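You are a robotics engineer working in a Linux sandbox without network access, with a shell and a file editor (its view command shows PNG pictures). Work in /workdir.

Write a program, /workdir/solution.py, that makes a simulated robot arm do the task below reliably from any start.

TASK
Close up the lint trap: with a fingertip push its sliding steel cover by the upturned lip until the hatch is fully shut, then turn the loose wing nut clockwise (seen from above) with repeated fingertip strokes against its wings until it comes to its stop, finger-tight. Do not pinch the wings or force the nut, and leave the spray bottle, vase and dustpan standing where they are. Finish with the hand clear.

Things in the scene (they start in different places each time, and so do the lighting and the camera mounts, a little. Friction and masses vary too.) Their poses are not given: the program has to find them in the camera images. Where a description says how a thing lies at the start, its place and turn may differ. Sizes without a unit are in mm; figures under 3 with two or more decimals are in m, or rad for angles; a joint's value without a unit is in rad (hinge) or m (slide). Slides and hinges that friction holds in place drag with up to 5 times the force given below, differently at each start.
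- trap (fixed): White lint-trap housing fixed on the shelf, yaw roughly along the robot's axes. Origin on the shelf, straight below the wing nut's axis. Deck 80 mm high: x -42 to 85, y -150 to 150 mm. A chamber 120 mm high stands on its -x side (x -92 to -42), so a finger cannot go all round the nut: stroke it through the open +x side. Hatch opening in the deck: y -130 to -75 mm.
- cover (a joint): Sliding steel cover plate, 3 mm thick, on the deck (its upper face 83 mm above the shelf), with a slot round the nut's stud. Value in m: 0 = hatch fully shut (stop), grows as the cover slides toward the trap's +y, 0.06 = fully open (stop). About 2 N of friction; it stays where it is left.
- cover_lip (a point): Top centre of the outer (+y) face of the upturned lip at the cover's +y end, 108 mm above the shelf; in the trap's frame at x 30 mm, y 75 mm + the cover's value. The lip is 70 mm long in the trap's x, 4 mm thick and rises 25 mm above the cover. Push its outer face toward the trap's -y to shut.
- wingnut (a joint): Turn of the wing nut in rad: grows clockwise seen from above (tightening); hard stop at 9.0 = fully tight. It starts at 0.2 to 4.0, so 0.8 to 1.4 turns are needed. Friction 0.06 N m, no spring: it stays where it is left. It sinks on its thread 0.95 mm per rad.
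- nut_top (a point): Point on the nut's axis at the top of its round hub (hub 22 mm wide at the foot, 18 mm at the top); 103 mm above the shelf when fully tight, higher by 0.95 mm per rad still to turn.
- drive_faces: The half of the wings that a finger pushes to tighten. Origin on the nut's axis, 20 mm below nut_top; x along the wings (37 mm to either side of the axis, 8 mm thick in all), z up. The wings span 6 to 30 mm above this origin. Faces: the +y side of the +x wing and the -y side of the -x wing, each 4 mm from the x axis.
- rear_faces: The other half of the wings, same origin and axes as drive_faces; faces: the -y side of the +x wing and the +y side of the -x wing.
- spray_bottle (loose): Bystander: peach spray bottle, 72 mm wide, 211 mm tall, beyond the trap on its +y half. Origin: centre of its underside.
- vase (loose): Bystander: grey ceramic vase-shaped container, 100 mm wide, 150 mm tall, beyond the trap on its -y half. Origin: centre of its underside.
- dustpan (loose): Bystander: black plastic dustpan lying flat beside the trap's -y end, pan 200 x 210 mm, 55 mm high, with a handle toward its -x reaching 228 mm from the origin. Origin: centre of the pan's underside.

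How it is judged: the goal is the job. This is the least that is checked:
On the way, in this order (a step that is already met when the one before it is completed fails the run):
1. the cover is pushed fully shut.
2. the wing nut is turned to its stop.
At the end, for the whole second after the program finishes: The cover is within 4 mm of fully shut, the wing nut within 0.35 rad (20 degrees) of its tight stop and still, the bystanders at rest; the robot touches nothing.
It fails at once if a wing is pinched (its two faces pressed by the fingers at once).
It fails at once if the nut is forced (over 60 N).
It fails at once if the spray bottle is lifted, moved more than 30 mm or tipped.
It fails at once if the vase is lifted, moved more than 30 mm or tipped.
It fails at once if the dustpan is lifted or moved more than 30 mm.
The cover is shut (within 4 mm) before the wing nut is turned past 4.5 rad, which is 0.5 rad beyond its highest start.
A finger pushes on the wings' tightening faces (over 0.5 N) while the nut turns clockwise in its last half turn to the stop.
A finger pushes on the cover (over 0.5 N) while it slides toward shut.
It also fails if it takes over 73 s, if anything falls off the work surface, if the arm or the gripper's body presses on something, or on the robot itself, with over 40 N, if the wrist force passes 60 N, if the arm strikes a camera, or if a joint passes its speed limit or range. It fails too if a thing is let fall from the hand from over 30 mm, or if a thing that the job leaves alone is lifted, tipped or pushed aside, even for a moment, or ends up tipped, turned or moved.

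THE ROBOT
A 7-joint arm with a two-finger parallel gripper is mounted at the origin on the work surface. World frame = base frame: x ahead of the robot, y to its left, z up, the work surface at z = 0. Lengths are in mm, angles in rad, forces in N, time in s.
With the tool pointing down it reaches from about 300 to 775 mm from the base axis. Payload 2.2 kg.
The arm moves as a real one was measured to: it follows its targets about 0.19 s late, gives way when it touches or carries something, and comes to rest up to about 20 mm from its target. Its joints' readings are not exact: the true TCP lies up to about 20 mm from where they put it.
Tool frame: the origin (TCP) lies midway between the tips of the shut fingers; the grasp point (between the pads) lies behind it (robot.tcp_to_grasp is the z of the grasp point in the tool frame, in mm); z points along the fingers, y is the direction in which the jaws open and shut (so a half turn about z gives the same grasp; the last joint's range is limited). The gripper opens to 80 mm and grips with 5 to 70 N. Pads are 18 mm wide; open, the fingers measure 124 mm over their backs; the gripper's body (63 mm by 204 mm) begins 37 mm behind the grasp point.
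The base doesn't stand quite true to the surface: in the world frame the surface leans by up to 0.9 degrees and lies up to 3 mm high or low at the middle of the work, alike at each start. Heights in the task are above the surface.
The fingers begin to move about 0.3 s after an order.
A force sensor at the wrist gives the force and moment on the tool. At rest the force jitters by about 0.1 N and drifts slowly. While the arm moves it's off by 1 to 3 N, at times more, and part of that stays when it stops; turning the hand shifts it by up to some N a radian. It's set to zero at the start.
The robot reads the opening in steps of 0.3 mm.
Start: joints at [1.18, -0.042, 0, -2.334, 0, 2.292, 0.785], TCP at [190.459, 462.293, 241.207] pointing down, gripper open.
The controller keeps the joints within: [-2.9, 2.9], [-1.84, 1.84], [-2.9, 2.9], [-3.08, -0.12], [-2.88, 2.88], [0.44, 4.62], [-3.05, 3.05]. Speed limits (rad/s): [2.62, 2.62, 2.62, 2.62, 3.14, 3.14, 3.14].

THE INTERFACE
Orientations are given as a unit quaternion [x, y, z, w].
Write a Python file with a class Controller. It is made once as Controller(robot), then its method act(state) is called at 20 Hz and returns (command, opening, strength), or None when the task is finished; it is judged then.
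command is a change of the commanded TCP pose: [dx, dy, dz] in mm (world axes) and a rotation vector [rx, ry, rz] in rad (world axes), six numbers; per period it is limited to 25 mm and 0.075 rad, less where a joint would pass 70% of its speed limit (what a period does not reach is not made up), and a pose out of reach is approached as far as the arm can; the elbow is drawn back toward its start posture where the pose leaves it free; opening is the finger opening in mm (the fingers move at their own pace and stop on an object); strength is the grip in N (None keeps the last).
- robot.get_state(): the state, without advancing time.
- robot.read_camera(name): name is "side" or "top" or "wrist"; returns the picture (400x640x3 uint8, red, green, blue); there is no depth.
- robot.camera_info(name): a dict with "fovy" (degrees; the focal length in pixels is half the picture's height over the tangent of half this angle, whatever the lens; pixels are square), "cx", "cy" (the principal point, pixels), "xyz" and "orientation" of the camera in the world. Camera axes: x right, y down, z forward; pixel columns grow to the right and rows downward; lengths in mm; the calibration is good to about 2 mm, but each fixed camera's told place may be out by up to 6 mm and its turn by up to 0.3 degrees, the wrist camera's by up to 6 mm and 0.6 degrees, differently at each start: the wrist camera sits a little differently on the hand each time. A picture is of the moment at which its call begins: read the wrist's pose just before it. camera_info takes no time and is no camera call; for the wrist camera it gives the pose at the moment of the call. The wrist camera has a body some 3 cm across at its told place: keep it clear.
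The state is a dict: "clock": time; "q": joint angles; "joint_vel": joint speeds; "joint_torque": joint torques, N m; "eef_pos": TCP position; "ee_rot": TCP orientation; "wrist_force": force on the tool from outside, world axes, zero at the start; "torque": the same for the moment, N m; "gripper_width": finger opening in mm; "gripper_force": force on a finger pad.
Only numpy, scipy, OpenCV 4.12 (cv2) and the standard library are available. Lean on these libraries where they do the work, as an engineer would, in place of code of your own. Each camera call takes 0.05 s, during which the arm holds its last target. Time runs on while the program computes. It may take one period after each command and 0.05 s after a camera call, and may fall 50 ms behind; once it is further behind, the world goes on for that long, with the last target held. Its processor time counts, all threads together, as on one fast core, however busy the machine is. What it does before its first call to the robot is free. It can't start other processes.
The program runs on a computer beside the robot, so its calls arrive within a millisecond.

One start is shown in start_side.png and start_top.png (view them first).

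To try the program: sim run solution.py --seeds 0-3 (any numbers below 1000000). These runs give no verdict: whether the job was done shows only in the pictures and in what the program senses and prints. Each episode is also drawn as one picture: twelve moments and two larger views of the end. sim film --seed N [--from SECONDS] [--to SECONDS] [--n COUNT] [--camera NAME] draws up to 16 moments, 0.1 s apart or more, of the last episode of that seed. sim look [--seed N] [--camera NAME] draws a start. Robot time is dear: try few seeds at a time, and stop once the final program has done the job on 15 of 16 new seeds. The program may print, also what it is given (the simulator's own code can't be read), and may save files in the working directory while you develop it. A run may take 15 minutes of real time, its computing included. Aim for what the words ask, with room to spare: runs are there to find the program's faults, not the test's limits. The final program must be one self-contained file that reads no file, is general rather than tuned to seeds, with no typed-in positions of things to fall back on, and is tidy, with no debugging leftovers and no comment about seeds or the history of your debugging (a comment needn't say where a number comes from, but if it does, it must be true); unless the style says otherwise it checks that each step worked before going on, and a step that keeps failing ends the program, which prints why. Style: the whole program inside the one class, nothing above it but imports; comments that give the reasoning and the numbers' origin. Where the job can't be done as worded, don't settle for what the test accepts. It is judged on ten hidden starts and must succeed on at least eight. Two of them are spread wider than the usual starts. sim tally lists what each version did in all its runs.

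View /workdir/start_side.png

View /workdir/start_top.png

```bash
cd /workdir; ls -la; sim --help; nproc; python3 -c "import sys;print(sys.version)"; pip list 2>/dev/null
```

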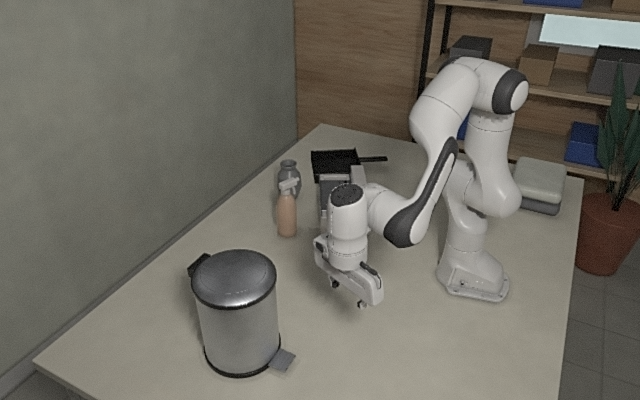

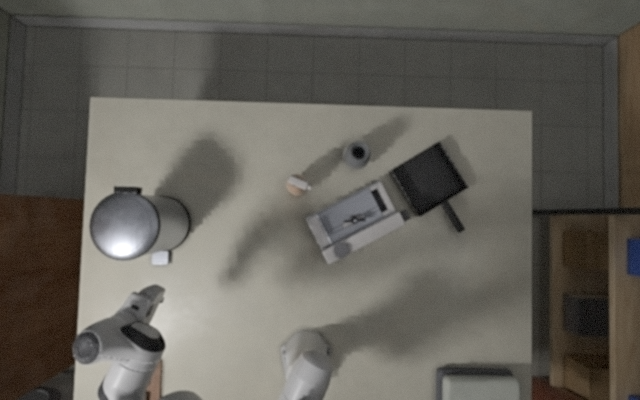

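```text
total 680
drwxr-xr-x  3 agent agent   4096 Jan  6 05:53 .
drwxr-xr-x 23 root  root    4096 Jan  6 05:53 ..
drwxr-xr-x  2 agent agent   4096 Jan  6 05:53 pics
-rw-r--r--  1 agent agent 350296 Jan  1  1970 start_side.png
-rw-r--r--  1 agent agent 328197 Jan  1  1970 start_top.png
usage: sim [-h] {run,look,film,tally} ...

positional arguments:
  {run,look,film,tally}

options:
  -h, --help            show this help message and exit
4
3.13.15 (main, Aug  5 2026, 12:25:43) [GCC 15.3.0]
```

```bash
cd /workdir; for c in run look film tally; do sim $c --help; done; ls pics; python3 -c "import cv2,scipy,numpy;print(cv2.__version__,scipy.__version__,numpy.__version__)"; python3 -c "import matplotlib"; for s in 0 1 2 3 4 5 6 7; do sim look --seed $s --camera top; done
```

```text
usage: sim run [-h] [--seeds SEEDS] [--film] program

positional arguments:
  program

options:
  -h, --help     show this help message and exit
  --seeds SEEDS
  --film
usage: sim look [-h] [--seed SEED] [--camera CAMERA]

options:
  -h, --help       show this help message and exit
  --seed SEED
  --camera CAMERA
usage: sim film [-h] [--seed SEED] [--from START] [--to STOP] [--n N]
                [--camera CAMERA]

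options:
  -h, --help       show this help message and exit
  --seed SEED
  --from START
  --to STOP
  --n N
  --camera CAMERA
usage: sim tally [-h] [program]

positional arguments:
  program

options:
  -h, --help  show this help message and exit
4.12.0 1.16.1 2.3.5
picture: /workdir/pics/look_1.png
picture: /workdir/pics/look_2.png
picture: /workdir/pics/look_3.png
picture: /workdir/pics/look_4.png
picture: /workdir/pics/look_5.png
picture: /workdir/pics/look_6.png
picture: /workdir/pics/look_7.png
picture: /workdir/pics/look_8.png
Traceback (most recent call last):
  File "<string>", line 1, in <module>
    import matplotlib
ModuleNotFoundError: No module named 'matplotlib'
```

```bash
cd /workdir; python3 -c "
import cv2,numpy as np
ims=[cv2.imread(f'pics/look_{i}.png') for i in range(1,9)]
print(ims[0].shape)
ims=[cv2.resize(i[70:330,200:520],None,fx=1.6,fy=1.6,interpolation=cv2.INTER_CUBIC) for i in ims]
cv2.imwrite('m.png',np.vstack([np.hstack(ims[:4]),np.hstack(ims[4:])]))
"; sim look --seed 0 --camera wrist
```

View /workdir/m.png

View /workdir/pics/look_9.png

```text
(400, 640, 3)
picture: /workdir/pics/look_9.png
```

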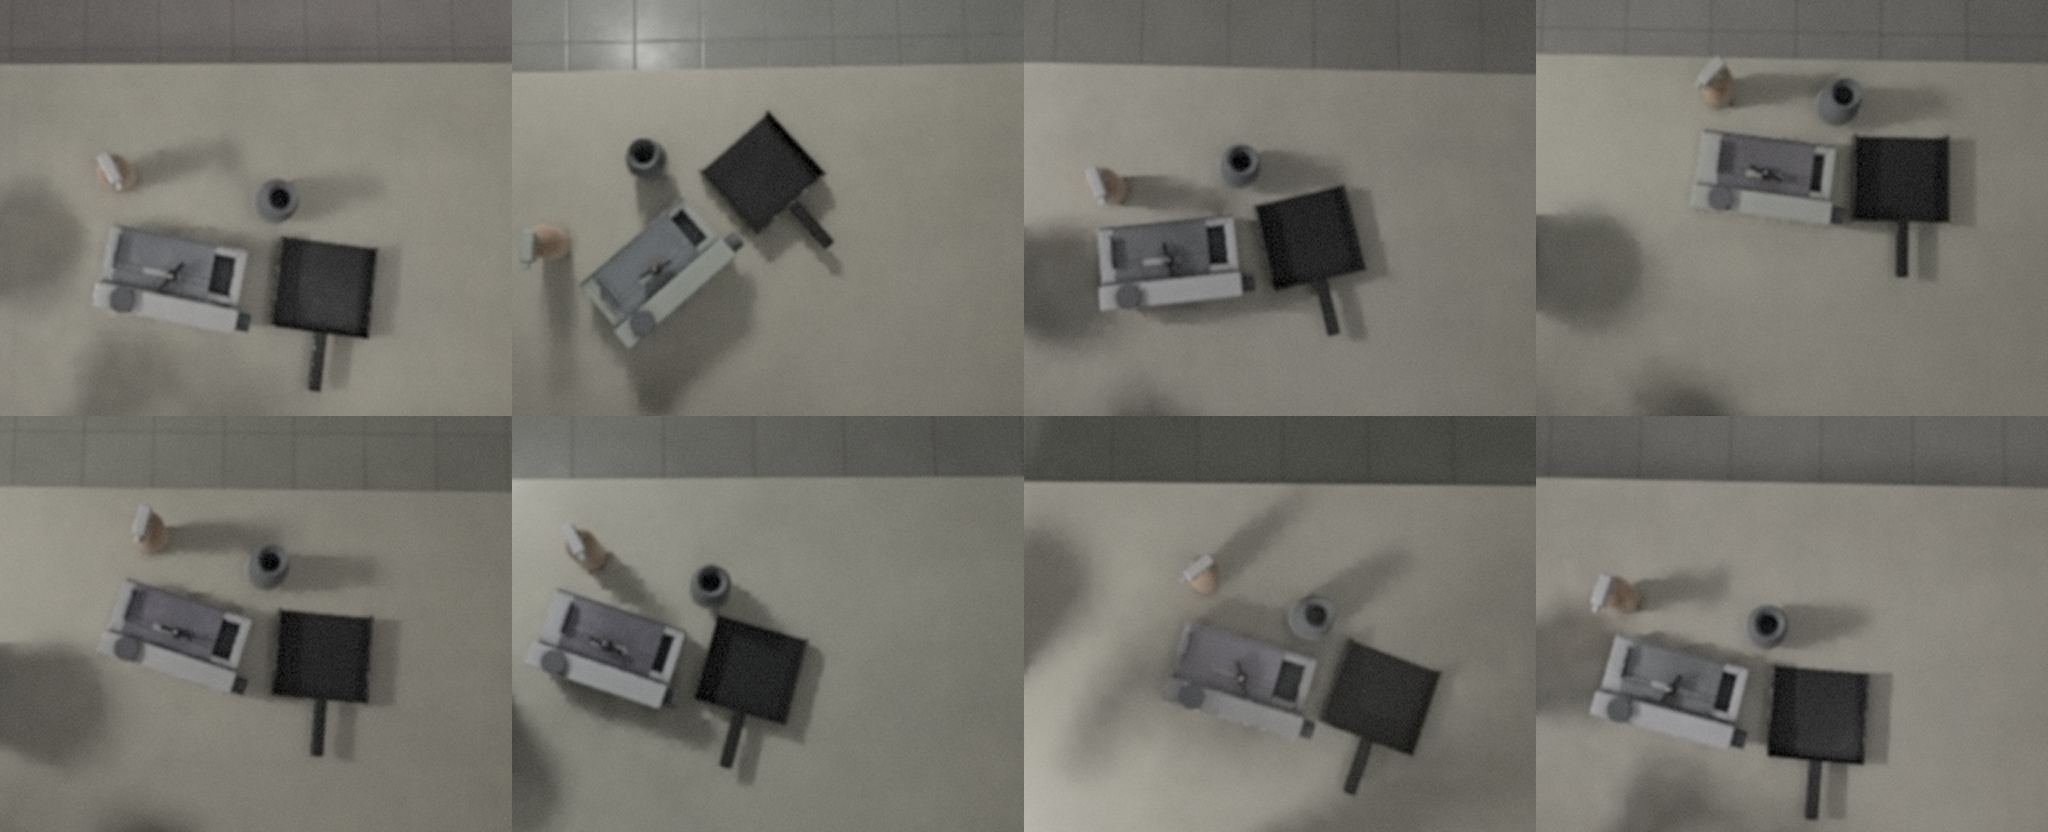

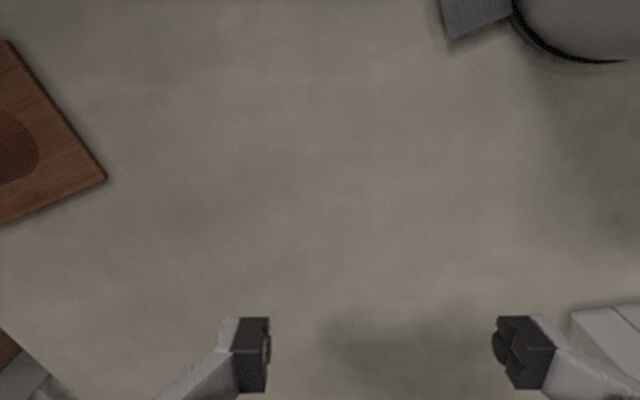

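```bash
cd /workdir; mkdir -p d; cat > p0.py <<'E'
import numpy as np, cv2, pickle, time
class Controller:
    def __init__(s, robot):
        s.r=robot
        print(robot.tcp_to_grasp, [a for a in dir(robot) if a[0]!='_'])
        st=robot.get_state(); print(st)
        D={}
        for n in ('top','side','wrist'):
            D[n]=(robot.camera_info(n),robot.read_camera(n)); print(n,D[n][0])
        pickle.dump((st,D),open(f'd/s_{int(time.time()*1000)}.pk','wb'))
    def act(s,st): return None
E
sim run p0.py --seeds 0-1; ls d
```

```text
seed 0: ran (1.45 s)
  peaks (forces smoothed over 0.04 s; joint_speed as a share of its limit): {'wrist_N': 0.03, 'joint_speed': 0.0}
  printed:
    -8.8 ['Unreachable', 'camera_info', 'get_state', 'read_camera', 'tcp_to_grasp']
    {'clock': 0.0, 'q': array([ 1.17988413e+00, -3.74930708e-02,  1.30956413e-04, -2.33384791e+00,
            6.41398117e-08,  2.29229706e+00,  7.85430549e-01]), 'joint_vel': array([-0.00066427, -0.00082151, -0.00058618, -0.00047603,  0.00021412,
            0.00117863,  0.00020935]), 'joint_torque': array([  0.03613888, -27.7076299 ,   0.0459164 ,  20.78522969,
             0.45152141,   2.34393906,   0.03748703]), 'eef_pos': array([190.35361035, 462.05739874, 239.23123312]), 'ee_rot': array([ 0.83094414,  0.55635215, -0.00168451,  0.00113085]), 'wrist_force': array([0., 0., 0.]), 'torque': array([-0.00286695, -0.00185445, -0.00431235]), 'gripper_force': 0.0, 'gripper_width': 80.476}
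    top {'fovy': 62.048211802496176, 'cx': 321.19811483303624, 'cy': 201.9626990557602, 'xyz': array([ 467.59183266,  -54.42217256, 1227.21171193]), 'orientation': array([-0.70372271,  0.70910359, -0.0290047 ,  0.03324411])}
    side {'fovy': 44.80128279165331, 'cx': 311.33309169986694, 'cy': 200.70449178461945, 'xyz': array([-143.99965231, 1210.93935276, 1031.69113657]), 'orientation': array([-0.22738109,  0.85003304, -0.45992596,  0.11920484])}
    wrist {'fovy': 63.50840082376627, 'cx': 320.9279755530709, 'cy': 201.98785396017217, 'xyz': array([202.79584319, 547.65626048, 331.15781276]), 'orientation': array([ 0.96198527, -0.19071234, -0.0384677 ,  0.19165953])}
seed 1: ran (1.45 s)
  peaks (forces smoothed over 0.04 s; joint_speed as a share of its limit): {'wrist_N': 0.03, 'joint_speed': 0.0}
  printed:
    -8.8 ['Unreachable', 'camera_info', 'get_state', 'read_camera', 'tcp_to_grasp']
    {'clock': 0.0, 'q': array([ 1.17990370e+00, -3.74751352e-02,  1.03663446e-04, -2.33386739e+00,
            5.59259901e-06,  2.29234882e+00,  7.85391866e-01]), 'joint_vel': array([-0.00056113, -0.00055957,  0.00075949,  0.00013415,  0.00030266,
            0.00064325,  0.00041142]), 'joint_torque': array([  0.03998345, -27.67902269,   0.05966894,  20.81928338,
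             0.47700436,   2.35492624,   0.03703911]), 'eef_pos': array([190.35716329, 462.05771408, 239.21841988]), 'ee_rot': array([ 0.83093655,  0.55636351, -0.00168001,  0.00112468]), 'wrist_force': array([0., 0., 0.]), 'torque': array([ 0.00425547, -0.00973631,  0.00288059]), 'gripper_force': 0.0, 'gripper_width': 80.476}
    top {'fovy': 62.048211802496176, 'cx': 321.19811483303624, 'cy': 201.9626990557602, 'xyz': array([ 449.96887104,  -44.02571818, 1248.26124424]), 'orientation': array([-0.69893362,  0.71349901, -0.03097581,  0.03809805])}
    side {'fovy': 44.80128279165331, 'cx': 311.33309169986694, 'cy': 200.70449178461945, 'xyz': array([-144.51336115, 1225.14718056, 1046.22619043]), 'orientation': array([-0.20897751,  0.85578677, -0.45579149,  0.12732449])}
    wrist {'fovy': 63.50840082376627, 'cx': 320.9279755530709, 'cy': 201.98785396017217, 'xyz': array([202.7968314 , 547.65733989, 331.16778007]), 'orientation': array([ 0.96198527, -0.19071234, -0.0384677 ,  0.19165953])}
2 run
s_1799214923905.pk
s_1799214924103.pk
```

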